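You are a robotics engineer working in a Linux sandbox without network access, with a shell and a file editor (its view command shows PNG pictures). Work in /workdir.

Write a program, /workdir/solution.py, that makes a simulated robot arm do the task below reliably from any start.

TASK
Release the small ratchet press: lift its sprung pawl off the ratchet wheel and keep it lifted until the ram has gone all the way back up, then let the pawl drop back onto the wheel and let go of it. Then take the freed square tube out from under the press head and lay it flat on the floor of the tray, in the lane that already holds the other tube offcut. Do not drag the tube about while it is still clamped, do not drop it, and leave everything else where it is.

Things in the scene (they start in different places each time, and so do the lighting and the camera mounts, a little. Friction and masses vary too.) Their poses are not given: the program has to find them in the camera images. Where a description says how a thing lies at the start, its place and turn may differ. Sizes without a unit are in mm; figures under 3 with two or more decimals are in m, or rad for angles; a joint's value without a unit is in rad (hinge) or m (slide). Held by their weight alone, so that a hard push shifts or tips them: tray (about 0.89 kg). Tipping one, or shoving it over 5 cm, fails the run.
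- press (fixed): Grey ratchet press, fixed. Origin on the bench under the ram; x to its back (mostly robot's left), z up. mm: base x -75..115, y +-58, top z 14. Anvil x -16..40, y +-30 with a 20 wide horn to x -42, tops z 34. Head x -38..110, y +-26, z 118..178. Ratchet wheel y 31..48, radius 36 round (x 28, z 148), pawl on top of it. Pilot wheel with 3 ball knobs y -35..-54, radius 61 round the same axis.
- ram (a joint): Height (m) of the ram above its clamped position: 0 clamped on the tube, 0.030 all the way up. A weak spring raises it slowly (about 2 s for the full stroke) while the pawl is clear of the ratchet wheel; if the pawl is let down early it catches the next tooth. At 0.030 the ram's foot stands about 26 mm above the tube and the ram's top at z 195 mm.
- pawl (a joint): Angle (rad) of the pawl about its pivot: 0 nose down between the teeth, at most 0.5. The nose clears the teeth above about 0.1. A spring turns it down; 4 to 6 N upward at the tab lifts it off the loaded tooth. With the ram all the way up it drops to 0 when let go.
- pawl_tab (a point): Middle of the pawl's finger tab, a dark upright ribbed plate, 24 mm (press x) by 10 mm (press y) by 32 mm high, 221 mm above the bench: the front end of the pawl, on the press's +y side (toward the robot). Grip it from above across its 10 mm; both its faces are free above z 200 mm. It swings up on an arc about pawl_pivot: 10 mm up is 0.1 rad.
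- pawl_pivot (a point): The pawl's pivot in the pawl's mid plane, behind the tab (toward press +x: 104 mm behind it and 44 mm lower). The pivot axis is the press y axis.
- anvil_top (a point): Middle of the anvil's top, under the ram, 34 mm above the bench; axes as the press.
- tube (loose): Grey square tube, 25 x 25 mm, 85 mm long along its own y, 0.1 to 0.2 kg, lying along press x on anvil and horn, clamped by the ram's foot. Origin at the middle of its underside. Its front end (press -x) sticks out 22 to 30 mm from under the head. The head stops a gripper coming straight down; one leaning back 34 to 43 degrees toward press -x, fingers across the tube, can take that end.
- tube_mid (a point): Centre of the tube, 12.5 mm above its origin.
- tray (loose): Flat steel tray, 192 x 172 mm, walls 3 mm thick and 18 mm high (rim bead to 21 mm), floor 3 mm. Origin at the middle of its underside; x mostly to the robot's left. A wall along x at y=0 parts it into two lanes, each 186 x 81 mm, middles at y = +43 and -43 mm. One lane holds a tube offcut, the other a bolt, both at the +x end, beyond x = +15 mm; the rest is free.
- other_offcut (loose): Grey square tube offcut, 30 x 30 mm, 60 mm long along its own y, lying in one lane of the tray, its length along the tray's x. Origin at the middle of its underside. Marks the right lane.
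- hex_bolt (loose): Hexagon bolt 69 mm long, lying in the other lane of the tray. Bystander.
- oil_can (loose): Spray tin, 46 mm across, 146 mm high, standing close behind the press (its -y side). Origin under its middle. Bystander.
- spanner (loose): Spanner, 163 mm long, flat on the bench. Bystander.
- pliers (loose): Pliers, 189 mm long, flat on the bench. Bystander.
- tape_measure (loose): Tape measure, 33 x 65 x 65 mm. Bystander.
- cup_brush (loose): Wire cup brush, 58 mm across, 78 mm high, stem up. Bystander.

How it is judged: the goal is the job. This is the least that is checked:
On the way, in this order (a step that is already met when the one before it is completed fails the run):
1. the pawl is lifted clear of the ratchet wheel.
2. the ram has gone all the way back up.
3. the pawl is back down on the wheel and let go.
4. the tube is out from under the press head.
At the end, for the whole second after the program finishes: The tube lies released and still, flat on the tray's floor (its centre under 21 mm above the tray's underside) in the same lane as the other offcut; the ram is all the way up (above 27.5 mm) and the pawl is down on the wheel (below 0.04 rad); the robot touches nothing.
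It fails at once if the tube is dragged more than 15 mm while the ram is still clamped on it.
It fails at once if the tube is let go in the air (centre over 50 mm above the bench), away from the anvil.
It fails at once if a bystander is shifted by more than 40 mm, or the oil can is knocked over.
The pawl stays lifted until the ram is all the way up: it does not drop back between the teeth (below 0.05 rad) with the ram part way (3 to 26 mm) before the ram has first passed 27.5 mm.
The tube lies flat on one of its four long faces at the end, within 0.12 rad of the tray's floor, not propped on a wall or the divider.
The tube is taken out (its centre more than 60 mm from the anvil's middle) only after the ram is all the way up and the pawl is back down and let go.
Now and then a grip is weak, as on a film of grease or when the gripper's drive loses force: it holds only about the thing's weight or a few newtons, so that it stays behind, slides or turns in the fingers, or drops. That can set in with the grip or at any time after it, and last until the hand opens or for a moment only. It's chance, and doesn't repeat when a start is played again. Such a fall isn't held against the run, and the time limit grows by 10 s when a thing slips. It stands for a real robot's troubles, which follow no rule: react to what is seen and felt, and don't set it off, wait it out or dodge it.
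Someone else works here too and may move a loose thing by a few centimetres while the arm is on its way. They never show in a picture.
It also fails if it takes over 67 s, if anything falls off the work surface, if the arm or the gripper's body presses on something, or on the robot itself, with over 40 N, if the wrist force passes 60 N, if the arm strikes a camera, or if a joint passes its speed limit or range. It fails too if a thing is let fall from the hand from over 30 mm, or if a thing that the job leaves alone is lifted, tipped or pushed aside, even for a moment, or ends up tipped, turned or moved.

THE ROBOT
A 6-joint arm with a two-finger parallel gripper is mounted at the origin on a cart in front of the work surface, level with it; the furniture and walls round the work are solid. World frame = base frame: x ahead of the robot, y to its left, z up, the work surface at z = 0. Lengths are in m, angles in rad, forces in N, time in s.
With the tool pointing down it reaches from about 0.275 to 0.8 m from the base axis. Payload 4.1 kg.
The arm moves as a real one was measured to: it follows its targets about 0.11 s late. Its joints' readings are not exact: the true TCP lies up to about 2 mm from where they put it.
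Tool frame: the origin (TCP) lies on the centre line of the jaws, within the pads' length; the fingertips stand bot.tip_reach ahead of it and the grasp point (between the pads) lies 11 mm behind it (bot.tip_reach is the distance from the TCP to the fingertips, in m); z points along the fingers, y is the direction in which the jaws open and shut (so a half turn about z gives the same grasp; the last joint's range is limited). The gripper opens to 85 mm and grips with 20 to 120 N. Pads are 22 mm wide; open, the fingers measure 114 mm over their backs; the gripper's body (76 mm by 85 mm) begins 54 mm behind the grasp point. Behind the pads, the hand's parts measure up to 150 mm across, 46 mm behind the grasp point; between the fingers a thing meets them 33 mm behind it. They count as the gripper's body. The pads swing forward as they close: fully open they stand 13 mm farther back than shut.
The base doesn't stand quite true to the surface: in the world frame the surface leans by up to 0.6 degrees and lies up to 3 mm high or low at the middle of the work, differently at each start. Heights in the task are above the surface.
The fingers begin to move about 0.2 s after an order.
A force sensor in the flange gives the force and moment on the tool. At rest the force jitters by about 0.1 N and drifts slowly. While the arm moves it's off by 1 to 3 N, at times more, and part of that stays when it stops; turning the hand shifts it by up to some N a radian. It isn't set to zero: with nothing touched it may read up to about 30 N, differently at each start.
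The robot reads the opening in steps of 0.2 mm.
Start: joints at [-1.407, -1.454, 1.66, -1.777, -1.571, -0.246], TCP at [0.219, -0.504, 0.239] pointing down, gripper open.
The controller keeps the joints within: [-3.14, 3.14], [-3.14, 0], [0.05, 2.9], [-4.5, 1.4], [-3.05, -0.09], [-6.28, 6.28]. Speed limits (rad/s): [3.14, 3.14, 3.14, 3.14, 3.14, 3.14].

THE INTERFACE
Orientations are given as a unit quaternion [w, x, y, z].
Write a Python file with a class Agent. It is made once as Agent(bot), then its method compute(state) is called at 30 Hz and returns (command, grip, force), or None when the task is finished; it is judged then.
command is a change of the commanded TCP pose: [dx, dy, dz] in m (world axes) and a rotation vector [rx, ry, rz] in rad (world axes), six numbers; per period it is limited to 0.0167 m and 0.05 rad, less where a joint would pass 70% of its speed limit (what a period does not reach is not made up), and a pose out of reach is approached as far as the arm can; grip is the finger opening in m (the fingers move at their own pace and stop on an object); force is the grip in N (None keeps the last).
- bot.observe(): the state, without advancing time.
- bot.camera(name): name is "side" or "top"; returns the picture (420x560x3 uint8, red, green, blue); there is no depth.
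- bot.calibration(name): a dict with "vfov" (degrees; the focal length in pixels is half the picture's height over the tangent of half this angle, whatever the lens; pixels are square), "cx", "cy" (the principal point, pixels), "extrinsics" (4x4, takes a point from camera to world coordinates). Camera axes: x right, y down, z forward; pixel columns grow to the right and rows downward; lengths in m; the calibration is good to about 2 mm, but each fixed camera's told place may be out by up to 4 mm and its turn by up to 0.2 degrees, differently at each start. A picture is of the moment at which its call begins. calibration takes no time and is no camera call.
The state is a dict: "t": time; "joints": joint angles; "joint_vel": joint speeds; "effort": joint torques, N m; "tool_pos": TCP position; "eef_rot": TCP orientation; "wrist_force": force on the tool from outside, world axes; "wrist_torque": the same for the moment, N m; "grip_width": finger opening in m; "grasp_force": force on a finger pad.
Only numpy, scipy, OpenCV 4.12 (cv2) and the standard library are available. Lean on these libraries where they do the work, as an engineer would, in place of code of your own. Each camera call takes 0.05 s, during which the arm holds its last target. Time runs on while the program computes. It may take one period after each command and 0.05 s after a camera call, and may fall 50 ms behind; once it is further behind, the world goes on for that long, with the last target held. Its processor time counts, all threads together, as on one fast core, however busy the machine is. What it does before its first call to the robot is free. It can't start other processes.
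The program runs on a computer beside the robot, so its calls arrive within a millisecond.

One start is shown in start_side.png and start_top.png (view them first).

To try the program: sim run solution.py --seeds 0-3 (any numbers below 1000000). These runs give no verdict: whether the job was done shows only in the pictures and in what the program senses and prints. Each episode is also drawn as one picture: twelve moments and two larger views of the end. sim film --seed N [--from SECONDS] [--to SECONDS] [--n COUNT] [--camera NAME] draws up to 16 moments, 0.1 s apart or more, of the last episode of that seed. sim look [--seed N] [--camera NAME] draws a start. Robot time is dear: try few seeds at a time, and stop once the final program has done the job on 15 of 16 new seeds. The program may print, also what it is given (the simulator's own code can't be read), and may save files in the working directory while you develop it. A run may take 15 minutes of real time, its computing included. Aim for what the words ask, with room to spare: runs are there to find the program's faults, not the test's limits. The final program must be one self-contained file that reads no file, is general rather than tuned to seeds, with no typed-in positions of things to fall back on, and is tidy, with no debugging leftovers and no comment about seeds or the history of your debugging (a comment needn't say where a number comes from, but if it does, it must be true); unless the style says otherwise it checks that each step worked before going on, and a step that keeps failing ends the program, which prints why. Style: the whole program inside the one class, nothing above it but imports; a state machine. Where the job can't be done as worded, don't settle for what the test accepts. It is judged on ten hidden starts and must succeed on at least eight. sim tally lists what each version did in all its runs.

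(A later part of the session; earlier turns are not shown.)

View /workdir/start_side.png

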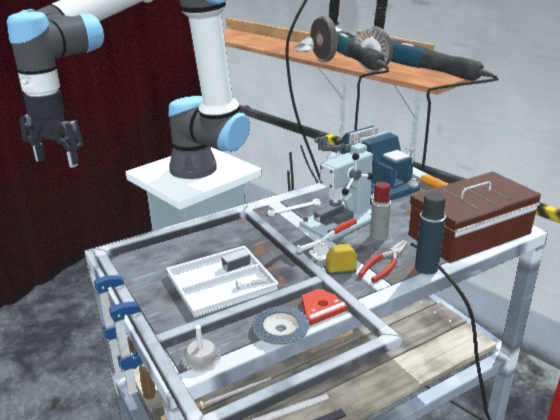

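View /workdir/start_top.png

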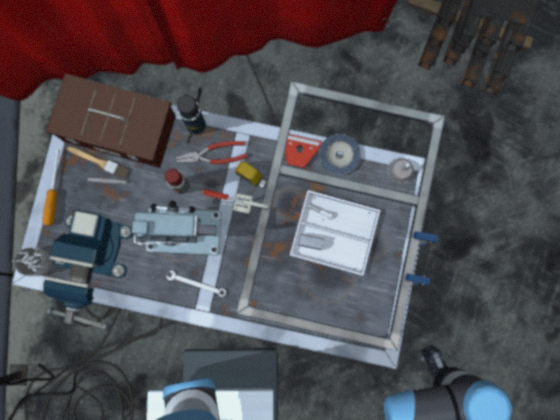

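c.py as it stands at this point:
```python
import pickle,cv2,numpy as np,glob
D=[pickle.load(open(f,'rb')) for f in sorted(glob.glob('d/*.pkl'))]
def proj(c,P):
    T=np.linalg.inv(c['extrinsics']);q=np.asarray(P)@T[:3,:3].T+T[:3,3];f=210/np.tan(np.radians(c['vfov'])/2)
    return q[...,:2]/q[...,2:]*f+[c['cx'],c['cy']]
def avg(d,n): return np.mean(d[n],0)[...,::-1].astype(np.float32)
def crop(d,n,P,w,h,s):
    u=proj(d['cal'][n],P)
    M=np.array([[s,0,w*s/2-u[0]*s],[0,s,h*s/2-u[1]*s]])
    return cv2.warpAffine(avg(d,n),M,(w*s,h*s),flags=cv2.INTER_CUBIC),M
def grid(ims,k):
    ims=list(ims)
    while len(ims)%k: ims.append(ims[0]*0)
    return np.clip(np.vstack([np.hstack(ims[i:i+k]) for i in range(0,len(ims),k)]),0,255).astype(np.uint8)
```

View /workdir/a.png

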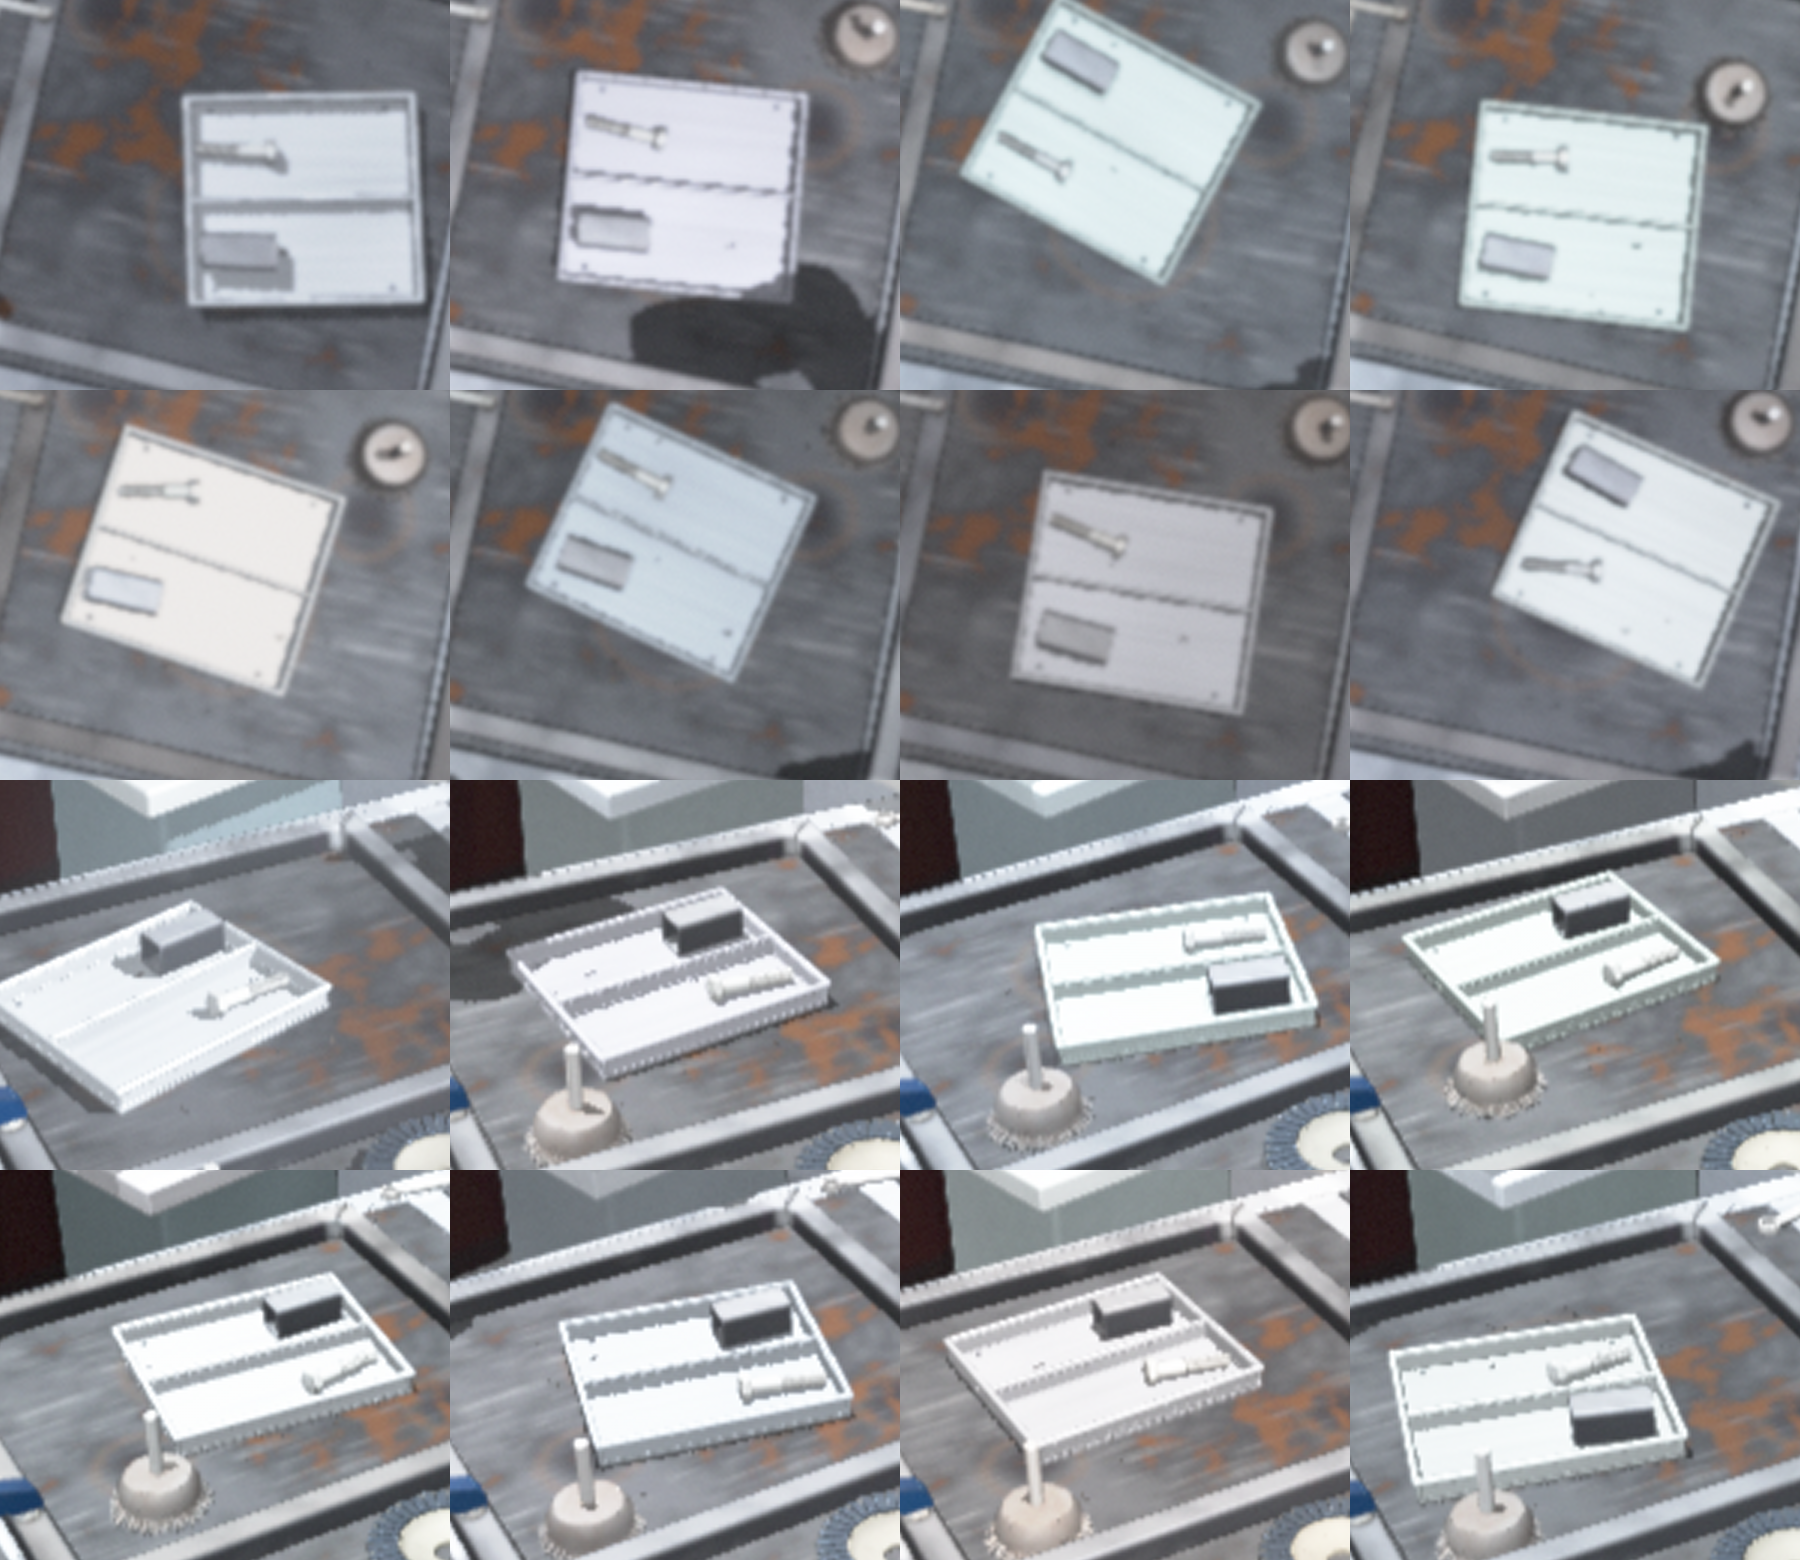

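```bash
cd /workdir; cat > t.py <<'E'
from c import *
ims=[]
for n,zs in(('top',[.0,.06]),('side',[0,.06])):
  for z in zs:
    a,b=np.meshgrid(np.arange(.15,-.25,-.0005),np.arange(.75,.4,-.0005));P=np.stack([b,a,a*0+z],-1);A=[]
    for d in D:
        u=proj(d['cal'][n],P);A.append(cv2.remap(avg(d,n),u[...,0].astype('f'),u[...,1].astype('f'),cv2.INTER_CUBIC))
    A=np.median(A,0).astype(np.float32)
    for x in range(0,800,100):
        for y in range(0,700,100): cv2.circle(A,(x,y),3,(0,255,0),-1)
    ims.append(A)
cv2.imwrite('a.png',grid(ims,2))
for d in D[:6]: print([[round(i.mean(),2) for i in d[n]] for n in('top','side')])
E
python3 t.py
```

View /workdir/a.png

```text
[[np.float64(89.02), np.float64(89.02), np.float64(89.02)], [np.float64(123.43), np.float64(123.43), np.float64(123.42)]]
[[np.float64(88.88), np.float64(88.88), np.float64(88.88)], [np.float64(129.35), np.float64(129.36), np.float64(129.36)]]
[[np.float64(87.45), np.float64(87.44), np.float64(87.44)], [np.float64(121.42), np.float64(121.41), np.float64(121.41)]]
[[np.float64(90.06), np.float64(90.06), np.float64(90.06)], [np.float64(126.27), np.float64(126.26), np.float64(126.27)]]
[[np.float64(89.47), np.float64(89.47), np.float64(89.46)], [np.float64(117.78), np.float64(117.79), np.float64(117.79)]]
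[[np.float64(79.3), np.float64(79.3), np.float64(79.29)], [np.float64(121.93), np.float64(121.95), np.float64(121.92)]]
```

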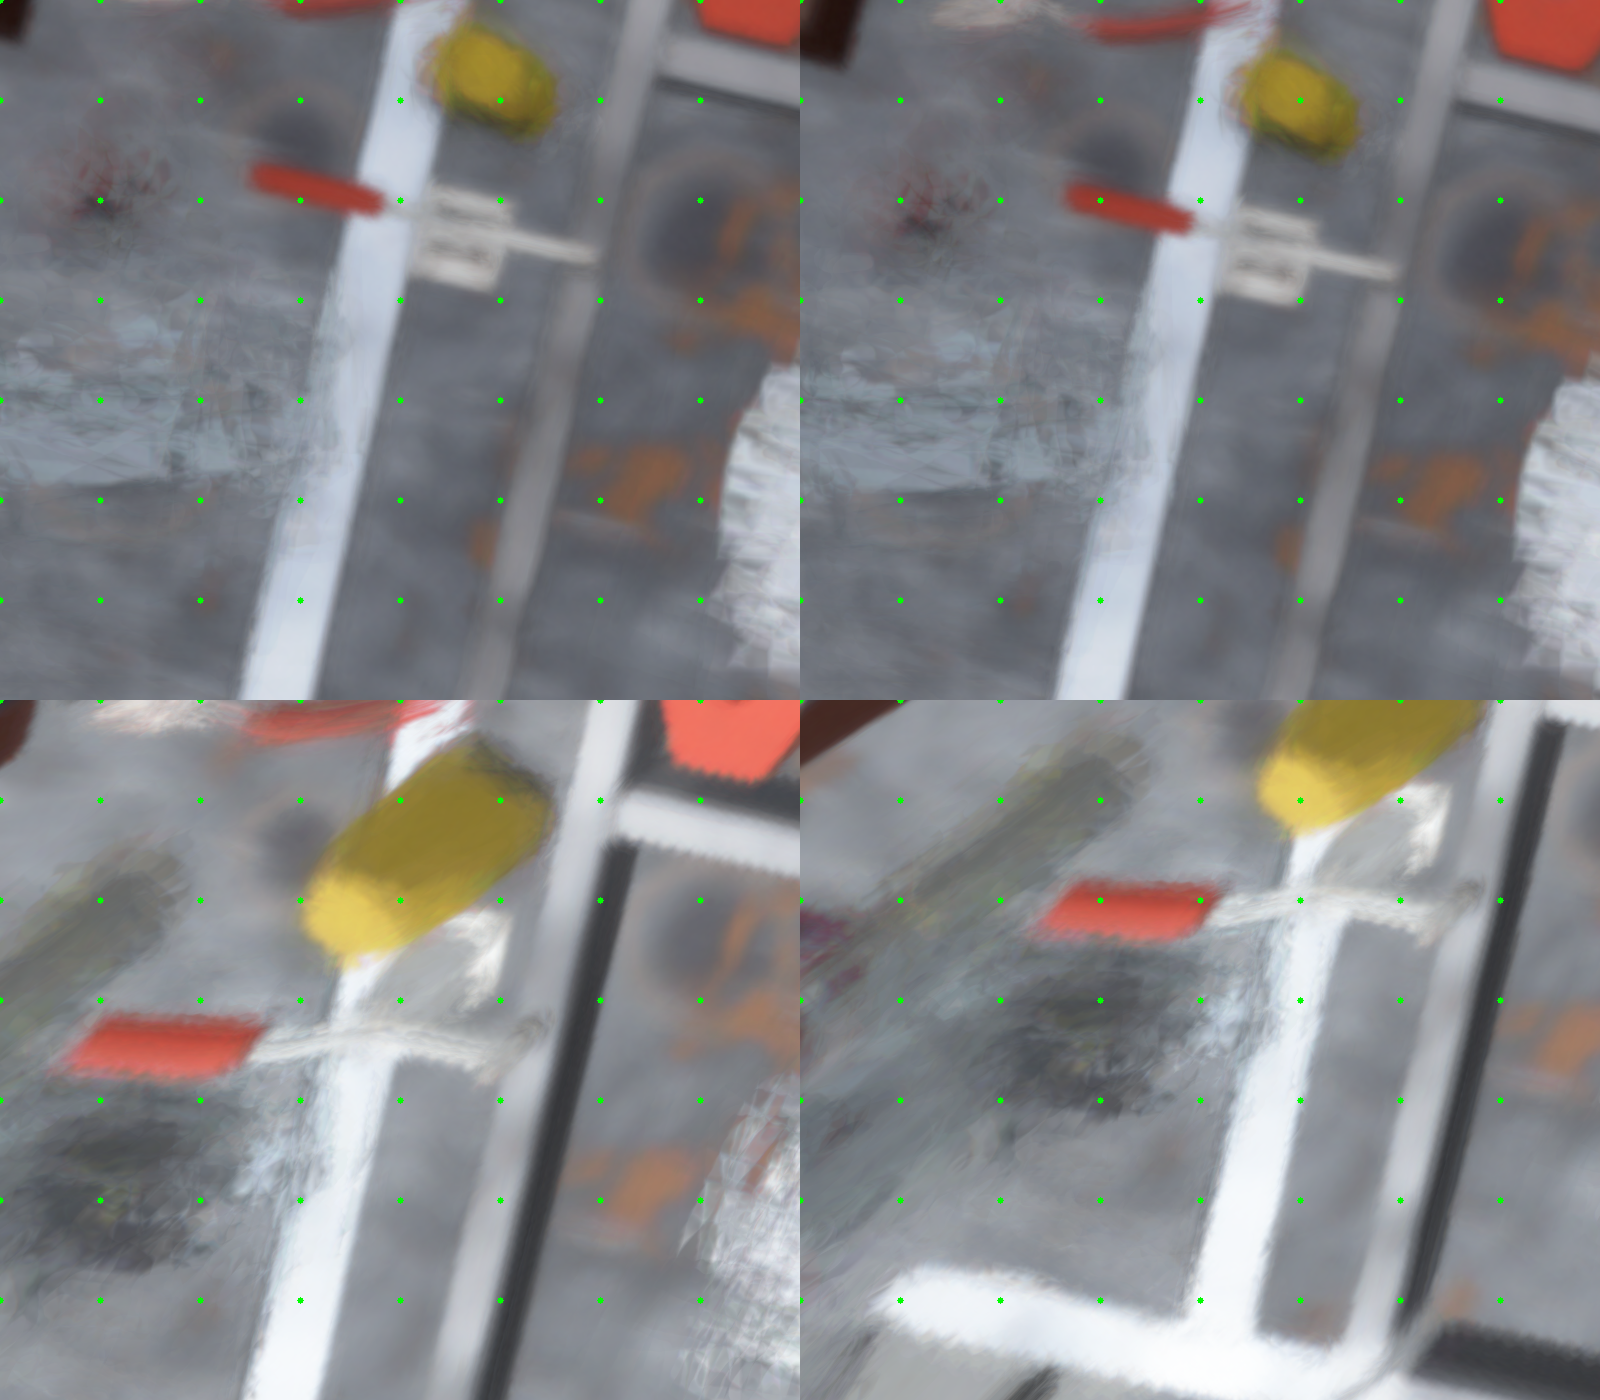

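```bash
cd /workdir; cat > solution.py <<'E'
import cv2
import numpy as np
from scipy.optimize import least_squares, minimize
from scipy.spatial.transform import Rotation as Rot


class Agent:
    DT = 1 / 30
    CAMERAS = ("top", "side")
    UP = np.array([0.0, 0.0, 1.0])

    # Press frame, m.
    TAB_TOP = np.array([-0.014, 0.0395, 0.237])
    PIVOT = np.array([0.090, 0.0395, 0.177])
    BOLTS = np.array([[-0.062, 0.045, 0.0217], [-0.062, -0.045, 0.0217],
                      [0.102, 0.045, 0.0217], [0.102, -0.045, 0.0217]])
    BOLTS_SEEN = {"top": [0, 1, 2], "side": [0, 1, 3]}
    WHEEL_CLAMPED = 1.73
    LEAN = np.radians(39)

    def __init__(self, bot):
        cv2.setNumThreads(1)
        self.bot = bot
        self.now = bot.observe()
        self.pos, self.rot = self.tool_pose()
        self.home = (self.pos, self.rot)
        self.opening, self.squeeze = 0.085, 40.0
        self.lens, self.shift = {}, {}
        for name in self.CAMERAS:
            cal = bot.calibration(name)
            f = 210 / np.tan(np.radians(cal["vfov"]) / 2)
            K = np.array([[f, 0, cal["cx"]], [0, f, cal["cy"]], [0, 0, 1]])
            self.lens[name] = K @ np.linalg.inv(cal["extrinsics"])[:3]
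            self.shift[name] = np.zeros(2)
        self.state = "survey"
        self.steps = self.survey()

    def compute(self, state):
        self.now = state
        pos, rot = self.pos, self.rot
        while self.state is not None:
            try:
                next(self.steps)
                change = np.r_[self.pos - pos, (self.rot * rot.inv()).as_rotvec()]
                return change, self.opening, self.squeeze
            except StopIteration as end:
                self.state = end.value
                print(round(state["t"], 2), self.state)
                if self.state is not None:
                    self.steps = getattr(self, self.state)()
        return None

    # states
    def survey(self):
        self.first = self.look(3)
        self.opening = 0.0
        self.find_press(self.first)
        self.find_tray(self.first)
        self.find_offcut(self.first)
        yield
        return "touch_tab"

    def touch_tab(self):
        rot = self.hand(self.press[3], 0)
        top = self.place(self.press, self.TAB_TOP) + self.bot.tip_reach * self.UP
        yield from self.move(self.pos + [0.02, 0.03, 0.06], speed=0.3, settle=0)
        yield from self.move(top + 0.05 * self.UP, rot, speed=0.45, settle=0)
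        yield from self.move(top + 0.011 * self.UP, speed=0.15, settle=0.4)
        hit = yield from self.probe(-self.UP, 0.022, 0.01, 2.5)
        print("touch", hit, self.now["tool_pos"] - top, self.pos - self.now["tool_pos"])
        self.tab_height = self.now["tool_pos"][2] - self.bot.tip_reach
        return "grip_tab"

    def grip_tab(self):
        top = self.place(self.press, self.TAB_TOP)
        top[2] = self.tab_height + self.bot.tip_reach
        yield from self.move(top + 0.004 * self.UP, settle=0)
        yield from self.fingers(0.034)
        yield from self.move(top - 0.026 * self.UP, speed=0.1, settle=0.3)
        across = self.rot.apply([0, 1, 0])
        zero = self.now["wrist_force"]
        self.squeeze = 20.0
        for _ in range(60):
            self.opening = max(0, self.opening - 0.0006)
            self.pos = self.pos + across * np.clip((self.now["wrist_force"] - zero) @ across * 4e-5, -5e-4, 5e-4)
            yield
        self.squeeze = 50.0
        yield from self.wait(0.3)
        print("tab", self.now["grip_width"], (self.now["tool_pos"] - top) @ across, self.now["wrist_force"] - zero)
        felt = self.now["tool_pos"].copy()
        felt[2] = self.tab_height
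        old = self.press
        self.fit_press(felt)
        print("press", old, self.press, self.shift)
        return "lift_pawl"

    def swing(self, angle, seconds):
        pivot = self.place(self.press, self.PIVOT)
        n = round(seconds / self.DT)
        step = Rot.from_rotvec(self.rot.apply([0, 1, 0]) * angle / n)
        for _ in range(n):
            self.pos, self.rot = pivot + step.apply(self.pos - pivot), step * self.rot
            yield

    def lift_pawl(self):
        yield from self.swing(0.22, 0.8)
        for _ in range(8):
            yield from self.wait(0.3)
            self.look(1)
        yield from self.swing(-0.21, 0.8)
        yield from self.fingers(0.045)
        yield from self.move(self.pos + 0.045 * self.UP, speed=0.2, settle=0)
        return "take_tube"

    def take_tube(self):
        rot = self.hand(self.press[3], self.LEAN)
        axis = rot.apply([0, 0, 1])
        grasp = self.place(self.press, [-0.047, 0, 0.058]) + 0.011 * axis
        yield from self.move(self.place(self.press, [-0.11, 0.01, 0.25]), self.hand(self.press[3], 0.4), speed=0.3, settle=0)
        yield from self.move(grasp - 0.06 * axis, rot, speed=0.3, settle=0.2)
        self.look(2)
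        yield from self.move(grasp, speed=0.1, settle=0.3)
        self.squeeze = 80.0
        yield from self.fingers(0)
        print("tube", self.now["grip_width"])
        self.look(2)
        yield from self.move(self.pos + 0.012 * self.UP, speed=0.06, settle=0)
        back = self.place(self.press, [-1, 0, 0]) - self.press[:3]
        yield from self.move(self.pos + 0.05 * back + 0.004 * self.UP, speed=0.12, settle=0)
        yield from self.move(self.pos + 0.03 * back + 0.035 * self.UP, speed=0.15, settle=0.3)
        self.look(2)
        return "lay"

    def lay(self):
        rot = self.hand(self.tray[3], self.LEAN)
        axis = rot.apply([0, 0, 1])
        goal = self.place(self.tray, [-0.039 - 0.0255, self.lane, 0.003 + 0.024]) + 0.011 * axis
        yield from self.move(goal + 0.08 * self.UP, rot, speed=0.3, settle=0.3)
        views = self.look(2)
        old = self.tray
        self.find_tray(views, self.tray)
        print("tray", old, self.tray)
        goal = self.place(self.tray, [-0.039 - 0.0255, self.lane, 0.003 + 0.024]) + 0.011 * axis
        yield from self.move(goal + 0.035 * self.UP, speed=0.15, settle=0.2)
        self.look(2)
        yield from self.move(goal + 0.010 * self.UP, speed=0.08, settle=0.3)
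        hit = yield from self.probe(-self.UP, 0.02, 0.012, 3)
        print("down", hit, self.now["tool_pos"] - goal)
        self.look(2)
        yield from self.fingers(0.037)
        yield from self.move(self.pos + 0.06 * self.UP, speed=0.15, settle=0.2)
        self.look(2)
        yield from self.move(*self.home, speed=0.4)
        self.look(2)
        return None

    # motion
    def tool_pose(self):
        return np.array(self.now["tool_pos"]), Rot.from_quat(self.now["eef_rot"], scalar_first=True)

    @staticmethod
    def hand(yaw, lean):
        return Rot.from_euler("ZY", [yaw, np.pi - lean])

    def wait(self, seconds):
        for _ in range(round(seconds / self.DT)):
            yield

    def move(self, pos, rot=None, speed=0.1, settle=0.2):
        start, first = self.pos, self.rot
        turn = np.zeros(3) if rot is None else (rot * first.inv()).as_rotvec()
        way = np.linalg.norm(pos - start)
        seconds = max(1.57 * way / speed, 1.57 * np.linalg.norm(turn) / 1.2, np.sqrt(way * 4), 0.15)
        n = int(np.ceil(seconds / self.DT))
        for s in (1 - np.cos(np.pi * np.arange(1, n + 1) / n)) / 2:
            self.pos, self.rot = start + s * (pos - start), Rot.from_rotvec(s * turn) * first
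            yield
        yield from self.wait(settle)

    def probe(self, direction, reach, speed, limit):
        zero = self.now["wrist_force"]
        for _ in range(round(reach / speed / self.DT)):
            self.pos = self.pos + direction * speed * self.DT
            yield
            if (zero - self.now["wrist_force"]) @ direction > limit:
                self.pos = self.pos - direction * speed * 0.13
                return True
        return False

    def fingers(self, opening):
        self.opening = opening
        yield from self.wait(0.3)
        widths = []
        while len(widths) < 4 or (np.ptp(widths[-4:]) > 0.0003 and len(widths) < 45):
            widths.append(self.now["grip_width"])
            yield

    # vision
    def look(self, count):
        return {name: np.mean([self.bot.camera(name) for _ in range(count)], axis=0, dtype=np.float32)
                for name in self.CAMERAS}

    @staticmethod
    def place(pose, points):
        """Points of a frame (x, y, z, yaw) in the world; many poses give one row each."""
        pose, points = np.asarray(pose), np.asarray(points, float)
        if pose.ndim > 1:
            pose = pose[:, None]
        c, s = np.cos(pose[..., 3]), np.sin(pose[..., 3])
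        x, y, z = np.moveaxis(points, -1, 0)
        return np.stack([c * x - s * y + pose[..., 0], s * x + c * y + pose[..., 1], z + pose[..., 2]], -1)

    def project(self, name, points):
        lens = self.lens[name]
        q = (points.reshape(-1, 3) @ lens[:, :3].T + lens[:, 3]).reshape(points.shape)
        return q[..., :2] / q[..., 2:] + self.shift[name]

    def sample(self, image, name, points):
        uv = np.atleast_2d(self.project(name, points)).astype(np.float32)
        out = cv2.remap(image, uv.reshape(-1, uv.shape[-2], 2), None, cv2.INTER_LINEAR, borderMode=cv2.BORDER_REPLICATE)
        return out.reshape(points.shape[:-1])

    @staticmethod
    def brightness(image):
        return np.log(image.max(axis=2) + 12)

    def dark_spots(self, image, size):
        grey = self.brightness(image)
        return cv2.GaussianBlur(grey, (0, 0), 2 * size) - cv2.GaussianBlur(grey, (0, 0), size)

    @staticmethod
    def grid(*axes):
        return np.stack(np.meshgrid(*axes, indexing="ij"), -1).reshape(-1, len(axes))

    def workspace(self, step):
        spots = self.grid(np.arange(0.2, 0.8, step), np.arange(-0.7, 0.7, step), [0.0], [0.0])
        reach = np.hypot(spots[:, 0], spots[:, 1])
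        return spots[(reach > 0.3) & (reach < 0.78)]

    def climb(self, score, pose, step, rounds):
        """Best pose on ever finer grids round the given one."""
        offsets = self.grid(*[np.arange(-3, 4) * s if s else [0.0] for s in step])
        for _ in range(rounds):
            values = score(pose + offsets)
            pose, offsets = pose + offsets[values.argmax()], offsets / 2.5
        return pose, values.max()

    @staticmethod
    def knobs(angle):
        a = angle + np.radians([0, 120, 240])
        return np.c_[0.028 + 0.053 * np.cos(a), np.full(3, -0.0442), 0.148 + 0.053 * np.sin(a)]

    def marks(self, name):
        return np.r_[self.knobs(self.WHEEL_CLAMPED), self.BOLTS[self.BOLTS_SEEN[name]]]

    def find_press(self, views):
        wide = {n: cv2.dilate(np.clip(self.dark_spots(views[n], 1.8), -0.1, 0.25), np.ones((3, 3))) for n in self.CAMERAS}
        def score(poses, names=self.CAMERAS):
            return sum(self.sample(wide[n], n, self.place(poses, self.marks(n))).sum(-1) for n in names)
        spots = self.workspace(0.007)
        found = []
        for yaw in np.radians(np.arange(45, 136, 5)):
            poses = spots + [0, 0, 0, yaw]
            values = score(poses)
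            found.append(self.climb(score, poses[values.argmax()], (0.002, 0.002, 0, 0.02), 1))
        self.press, value = max(found, key=lambda f: f[1])
        self.press_value = value, sorted(f[1] for f in found if np.linalg.norm(f[0][:2]-self.press[:2])>.02)[-1:]
        fine = {n: self.dark_spots(views[n], 1.6) for n in self.CAMERAS}
        for radius in (4, 3):
            self.seen = {n: np.array([self.peak(fine[n], uv, radius) for uv in self.project(n, self.place(self.press, self.marks(n)))])
                         for n in self.CAMERAS}
            good = self.fit_press()
        return good >= 8

    @staticmethod
    def peak(image, uv, radius):
        x, y = np.round(uv).astype(int) - radius
        patch = image[max(y, 0):y + 2 * radius + 1, max(x, 0):x + 2 * radius + 1]
        if patch.shape != (2 * radius + 1,) * 2:
            return np.full(2, np.nan)
        j, i = np.unravel_index(patch.argmax(), patch.shape)
        if min(i, j) == 0 or max(i, j) == 2 * radius or patch[j, i] < 0.05:
            return np.full(2, np.nan)
        a, b, c = np.array([patch[j, i - 1:i + 2], patch[j - 1:j + 2, i]]).T
        return np.array([x + i, y + j]) + 0.5 * (a - c) / (a - 2 * b + c - 1e-9)

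    def fit_press(self, felt=None):
        def misses(v):
            self.press, self.shift = v[:4], {"top": v[4:6], "side": v[6:]}
            return np.concatenate([self.project(n, self.place(self.press, self.marks(n))) - self.seen[n] for n in self.CAMERAS])
        def residuals(v):
            r = np.nan_to_num(misses(v)).ravel() / 0.35
            r = np.r_[r / (1 + r * r / 4) ** 0.25, v[2] / 0.003, v[4:] / 1.3]
            if felt is not None:
                d = self.place(self.press, self.TAB_TOP) - felt
                r = np.r_[r, d @ [-np.sin(v[3]), np.cos(v[3]), 0] / 0.0005, d[2] / 0.0005]
            return r
        start = np.r_[self.press, self.shift["top"], self.shift["side"]]
        fit = least_squares(residuals, start, x_scale="jac", max_nfev=20)
        return np.sum(np.linalg.norm(misses(fit.x), axis=1) < 1.2)

    def outline_score(self, grey, points, normals, gap):
        def score(poses):
            inner = self.sample(grey, "top", self.place(poses, points - gap * normals))
            outer = self.sample(grey, "top", self.place(poses, points + gap * normals))
            return np.tanh((inner - outer) / 0.4).mean(-1)
        return score

    @staticmethod
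    def rim(count):
        points, normals = [], []
        for t in np.linspace(-0.9, 0.9, count):
            for s in (-1, 1):
                points += [[0.097 * s, 0.087 * t, 0.02], [0.097 * t, 0.087 * s, 0.02]]
                normals += [[s, 0, 0], [0, s, 0]]
        return np.array(points), np.array(normals)

    def find_tray(self, views, near=None):
        grey = self.brightness(views["top"])
        rough = self.outline_score(cv2.GaussianBlur(grey, (0, 0), 1.5), *self.rim(5), 0.011)
        if near is None:
            spots, yaws = self.workspace(0.012), np.radians(np.arange(42, 139, 8))
        else:
            spots = self.grid(near[0] + np.arange(-7, 8) * 0.01, near[1] + np.arange(-7, 8) * 0.01, [0.0], [0.0])
            yaws = near[3] + np.arange(-4, 5) * 0.1
        medium = self.outline_score(grey, *self.rim(10), 0.004)
        found = []
        for yaw in yaws:
            poses = spots + [0, 0, self.press[2], yaw]
            found.append(self.climb(medium, poses[rough(poses).argmax()], (0.003, 0.003, 0, 0.03), 1))
        pose = max(found, key=lambda f: f[1])[0]
        self.tray, value = self.climb(self.outline_score(grey, *self.rim(20), 0.002), pose, (0.001, 0.001, 0, 0.01), 2)
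        self.tray_value = value
        return value > 0.25

    def find_offcut(self, views):
        grey = {n: self.brightness(views[n]) for n in self.CAMERAS}
        self.lane = 0.043
        flank = self.grid(np.linspace(-0.025, 0.025, 6), [-0.015], [0.020, 0.024, 0.028])
        lid = self.grid(np.linspace(-0.025, 0.025, 6), np.linspace(-0.013, 0.013, 5), [0.033])
        dark = []
        for lane in (-0.043, 0.043):
            poses = self.grid(np.arange(0.045, 0.066, 0.004), lane + np.arange(-0.02, 0.021, 0.003), [0.0], [0.0])
            dark.append(sum(self.sample(grey[n], n, self.place(self.tray, self.place(poses, p))).mean(-1)
                            for n, p in (("side", flank), ("top", lid))).min())
        self.lane = -0.043 if dark[0] < dark[1] else 0.043
        self.lane_value = abs(dark[0] - dark[1])

    def find_brush(self, views):
        a = np.arange(16) * np.pi / 8
        normals = np.c_[np.cos(a), np.sin(a), 0 * a]
        score = self.outline_score(self.brightness(views["top"]), normals * 0.025 + [0, 0, 0.02], normals, 0.006)
        poses = self.tray + self.grid(np.arange(-0.3, 0.3, 0.005), np.arange(-0.3, 0.3, 0.005), [0.0], [0.0])
        return self.climb(score, poses[score(poses).argmax()], (0.001, 0.001, 0, 0), 1)
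E
cat > off.py <<'E'
from c import *
import time,importlib,solution
np.set_printoptions(suppress=True,precision=3,linewidth=170)
class Bot:
    tip_reach=.008
    def __init__(s,d): s.d=d
    def observe(s): return s.d['st']
    def calibration(s,n): return s.d['cal'][n]
def mk(d): return solution.Agent(Bot(d))
def views(d): return {n:np.mean(d[n],0,dtype=np.float32) for n in('top','side')}
E
cat > t.py <<'E'
from off import *
Q=np.load('Q.npy');ims=[]
for k,d in enumerate(D):
    a=mk(d);v=views(d);t=time.process_time();ok=a.find_press(v);t1=time.process_time();a.find_tray(v);t2=time.process_time();a.find_offcut(v);b,bv=a.find_brush(v)
    c,s=np.cos(a.tray[3]),np.sin(a.tray[3]);r=b[:2]-a.tray[:2]
    print(k,ok,(a.press-Q[k,:4])*1e3,np.round(np.r_[a.press_value[0],a.press_value[1]],2),a.tray,round(a.tray_value,2),a.lane,round(a.lane_value,2),round(t1-t,2),round(t2-t1,2),np.array([c*r[0]+s*r[1],-s*r[0]+c*r[1],bv]))
    P=a.grid(np.arange(.15,-.15,-.001),np.arange(.11,-.2,-.001),[.033]).reshape(300,-1,3)
    im=cv2.remap(v['top'],a.project('top',a.place(a.tray,P)).astype('f'),None,cv2.INTER_CUBIC)[...,::-1].copy()
    cv2.circle(im,(int(110-a.lane*1e3),135),3,(0,0,255),-1);cv2.rectangle(im,(24,54),(196,246),(0,255,0));ims.append(im)
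cv2.imwrite('a.png',grid(ims,6))
E
python3 t.py
```

View /workdir/a.png

```text
0 True [    0.448     0.644 -1209.867  1211.223] [2.18 1.78] [ 0.468 -0.291  0.001  1.056] 0.49 -0.043 0.9 0.88 0.57 [-0.054 -0.196  0.793]
1 True [    0.387    -0.787 -1669.022  1670.065] [1.89 1.6 ] [ 0.482 -0.265 -0.002  1.276] 0.49 0.043 0.82 0.88 0.51 [-0.162 -0.13   0.859]
2 True [    2.8       2.526 -1469.398  1470.142] [2.21 1.79] [ 0.538 -0.312 -0.003  1.138] 0.49 0.043 0.8 0.94 0.45 [-0.121 -0.277  0.75 ]
3 True [    0.305     0.503 -1671.465  1671.855] [2.51 1.75] [ 0.484 -0.274 -0.     1.288] 0.49 -0.043 0.76 0.95 0.43 [-0.127 -0.093  0.772]
4 True [   -2.753     1.574 -1641.009  1641.352] [2.41 1.65] [ 0.457 -0.342  0.001  1.142] 0.48 0.043 0.67 0.9 0.47 [-0.067 -0.146  0.877]
5 True [   -0.908     1.983 -1615.964  1615.259] [2.38 1.74] [ 0.472 -0.343  0.001  1.058] 0.42 -0.043 0.87 0.88 0.44 [-0.038 -0.157  0.828]
6 True [    0.68     -0.184 -1145.978  1148.328] [2.41 1.83] [ 0.455 -0.321 -0.001  1.072] 0.54 -0.043 1.02 0.75 0.36 [-0.075 -0.172  0.905]
7 True [   -0.124     1.269 -1805.372  1805.293] [2.09 1.68] [ 0.484 -0.308 -0.001  1.256] 0.46 0.043 0.62 0.74 0.32 [-0.125 -0.11   0.897]
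8 True [    3.785     1.1   -1200.602  1201.272] [2.23 1.95] [ 0.52  -0.336 -0.     1.252] 0.49 0.043 0.87 0.7 0.34 [ 0.319 -0.056  0.819]
9 True [   -0.522     0.371 -1239.735  1241.157] [1.96 1.45] [ 0.503 -0.285  0.001  1.519] 0.49 0.043 0.58 0.71 0.36 [-0.134 -0.097  0.825]
10 True [   -0.635    -1.082 -1599.715  1599.719] [2.37 1.61] [ 0.465 -0.351  0.001  1.555] 0.48 -0.043 0.75 0.98 0.47 [-0.125 -0.14   0.907]
11 True [    2.72     -0.852 -1252.48   1253.429] [2.38 1.77] [ 0.46  -0.296 -0.001  1.112] 0.51 -0.043 1.06 1.04 0.48 [-0.072 -0.192  0.875]
12 True [   -0.253    -0.346 -1535.255  1537.429] [2.16 1.69] [ 0.461 -0.362 -0.003  1.595] 0.54 0.043 0.51 1.01 0.47 [-0.178 -0.268  0.739]
13 True [   -0.762     2.139 -1666.508  1665.344] [2.32 1.6 ] [ 0.467 -0.31  -0.002  1.445] 0.48 0.043 0.86 0.97 0.53 [-0.141 -0.143  0.83 ]
14 True [    0.047    -1.152 -1182.907  1184.79 ] [2.02 1.82] [ 0.507 -0.287  0.001  1.052] 0.5 -0.043 0.94 1.0 0.43 [-0.117 -0.145  0.818]
15 True [    0.134    -0.447 -2046.319  2047.484] [2.28 1.72] [ 0.445 -0.306 -0.002  1.455] 0.43 0.043 0.9 0.75 0.4 [-0.117 -0.116  0.894]
16 True [    1.558    -0.115 -1364.126  1364.655] [2.21 1.75] [ 0.481 -0.281 -0.002  1.242] 0.47 0.043 0.95 0.77 0.37 [-0.123 -0.133  0.887]
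17 True [    1.519     0.906 -1609.514  1610.081] [2.29 1.68] [ 0.494 -0.297  0.002  1.122] 0.53 0.043 0.85 0.68 0.33 [-0.113 -0.159  0.816]
18 True [   -0.661     4.035 -1712.2    1711.901] [2.39 1.67] [ 0.455 -0.317 -0.001  1.386] 0.49 0.043 0.78 0.69 0.32 [-0.128 -0.16   0.848]
19 True [    0.463     2.05  -1779.5    1780.336] [2.23 1.69] [ 0.489 -0.357 -0.002  1.128] 0.52 -0.043 0.88 0.7 0.33 [-0.053 -0.143  0.873]
20 True [    0.435    -1.302 -1513.113  1512.106] [2.24 1.61] [ 0.475 -0.331 -0.002  1.595] 0.38 -0.043 1.03 0.75 0.32 [-0.215 -0.258  0.729]
21 True [   -0.651    -2.212 -1477.295  1477.272] [2.21 1.69] [ 0.519 -0.349 -0.001  1.112] 0.39 -0.043 0.95 0.73 0.3 [ 0.054 -0.248  0.743]
22 True [   -0.476     0.269 -1520.125  1519.894] [1.94 1.63] [ 0.553 -0.279  0.001  1.435] 0.51 -0.043 0.64 0.69 0.32 [-0.188 -0.061  0.894]
23 False [ -100.301   592.837 -1376.244  2130.604] [2.17 2.09] [ 0.476 -0.339  0.002  1.166] 0.52 -0.043 0.88 0.76 0.38 [-0.074 -0.161  0.757]
```

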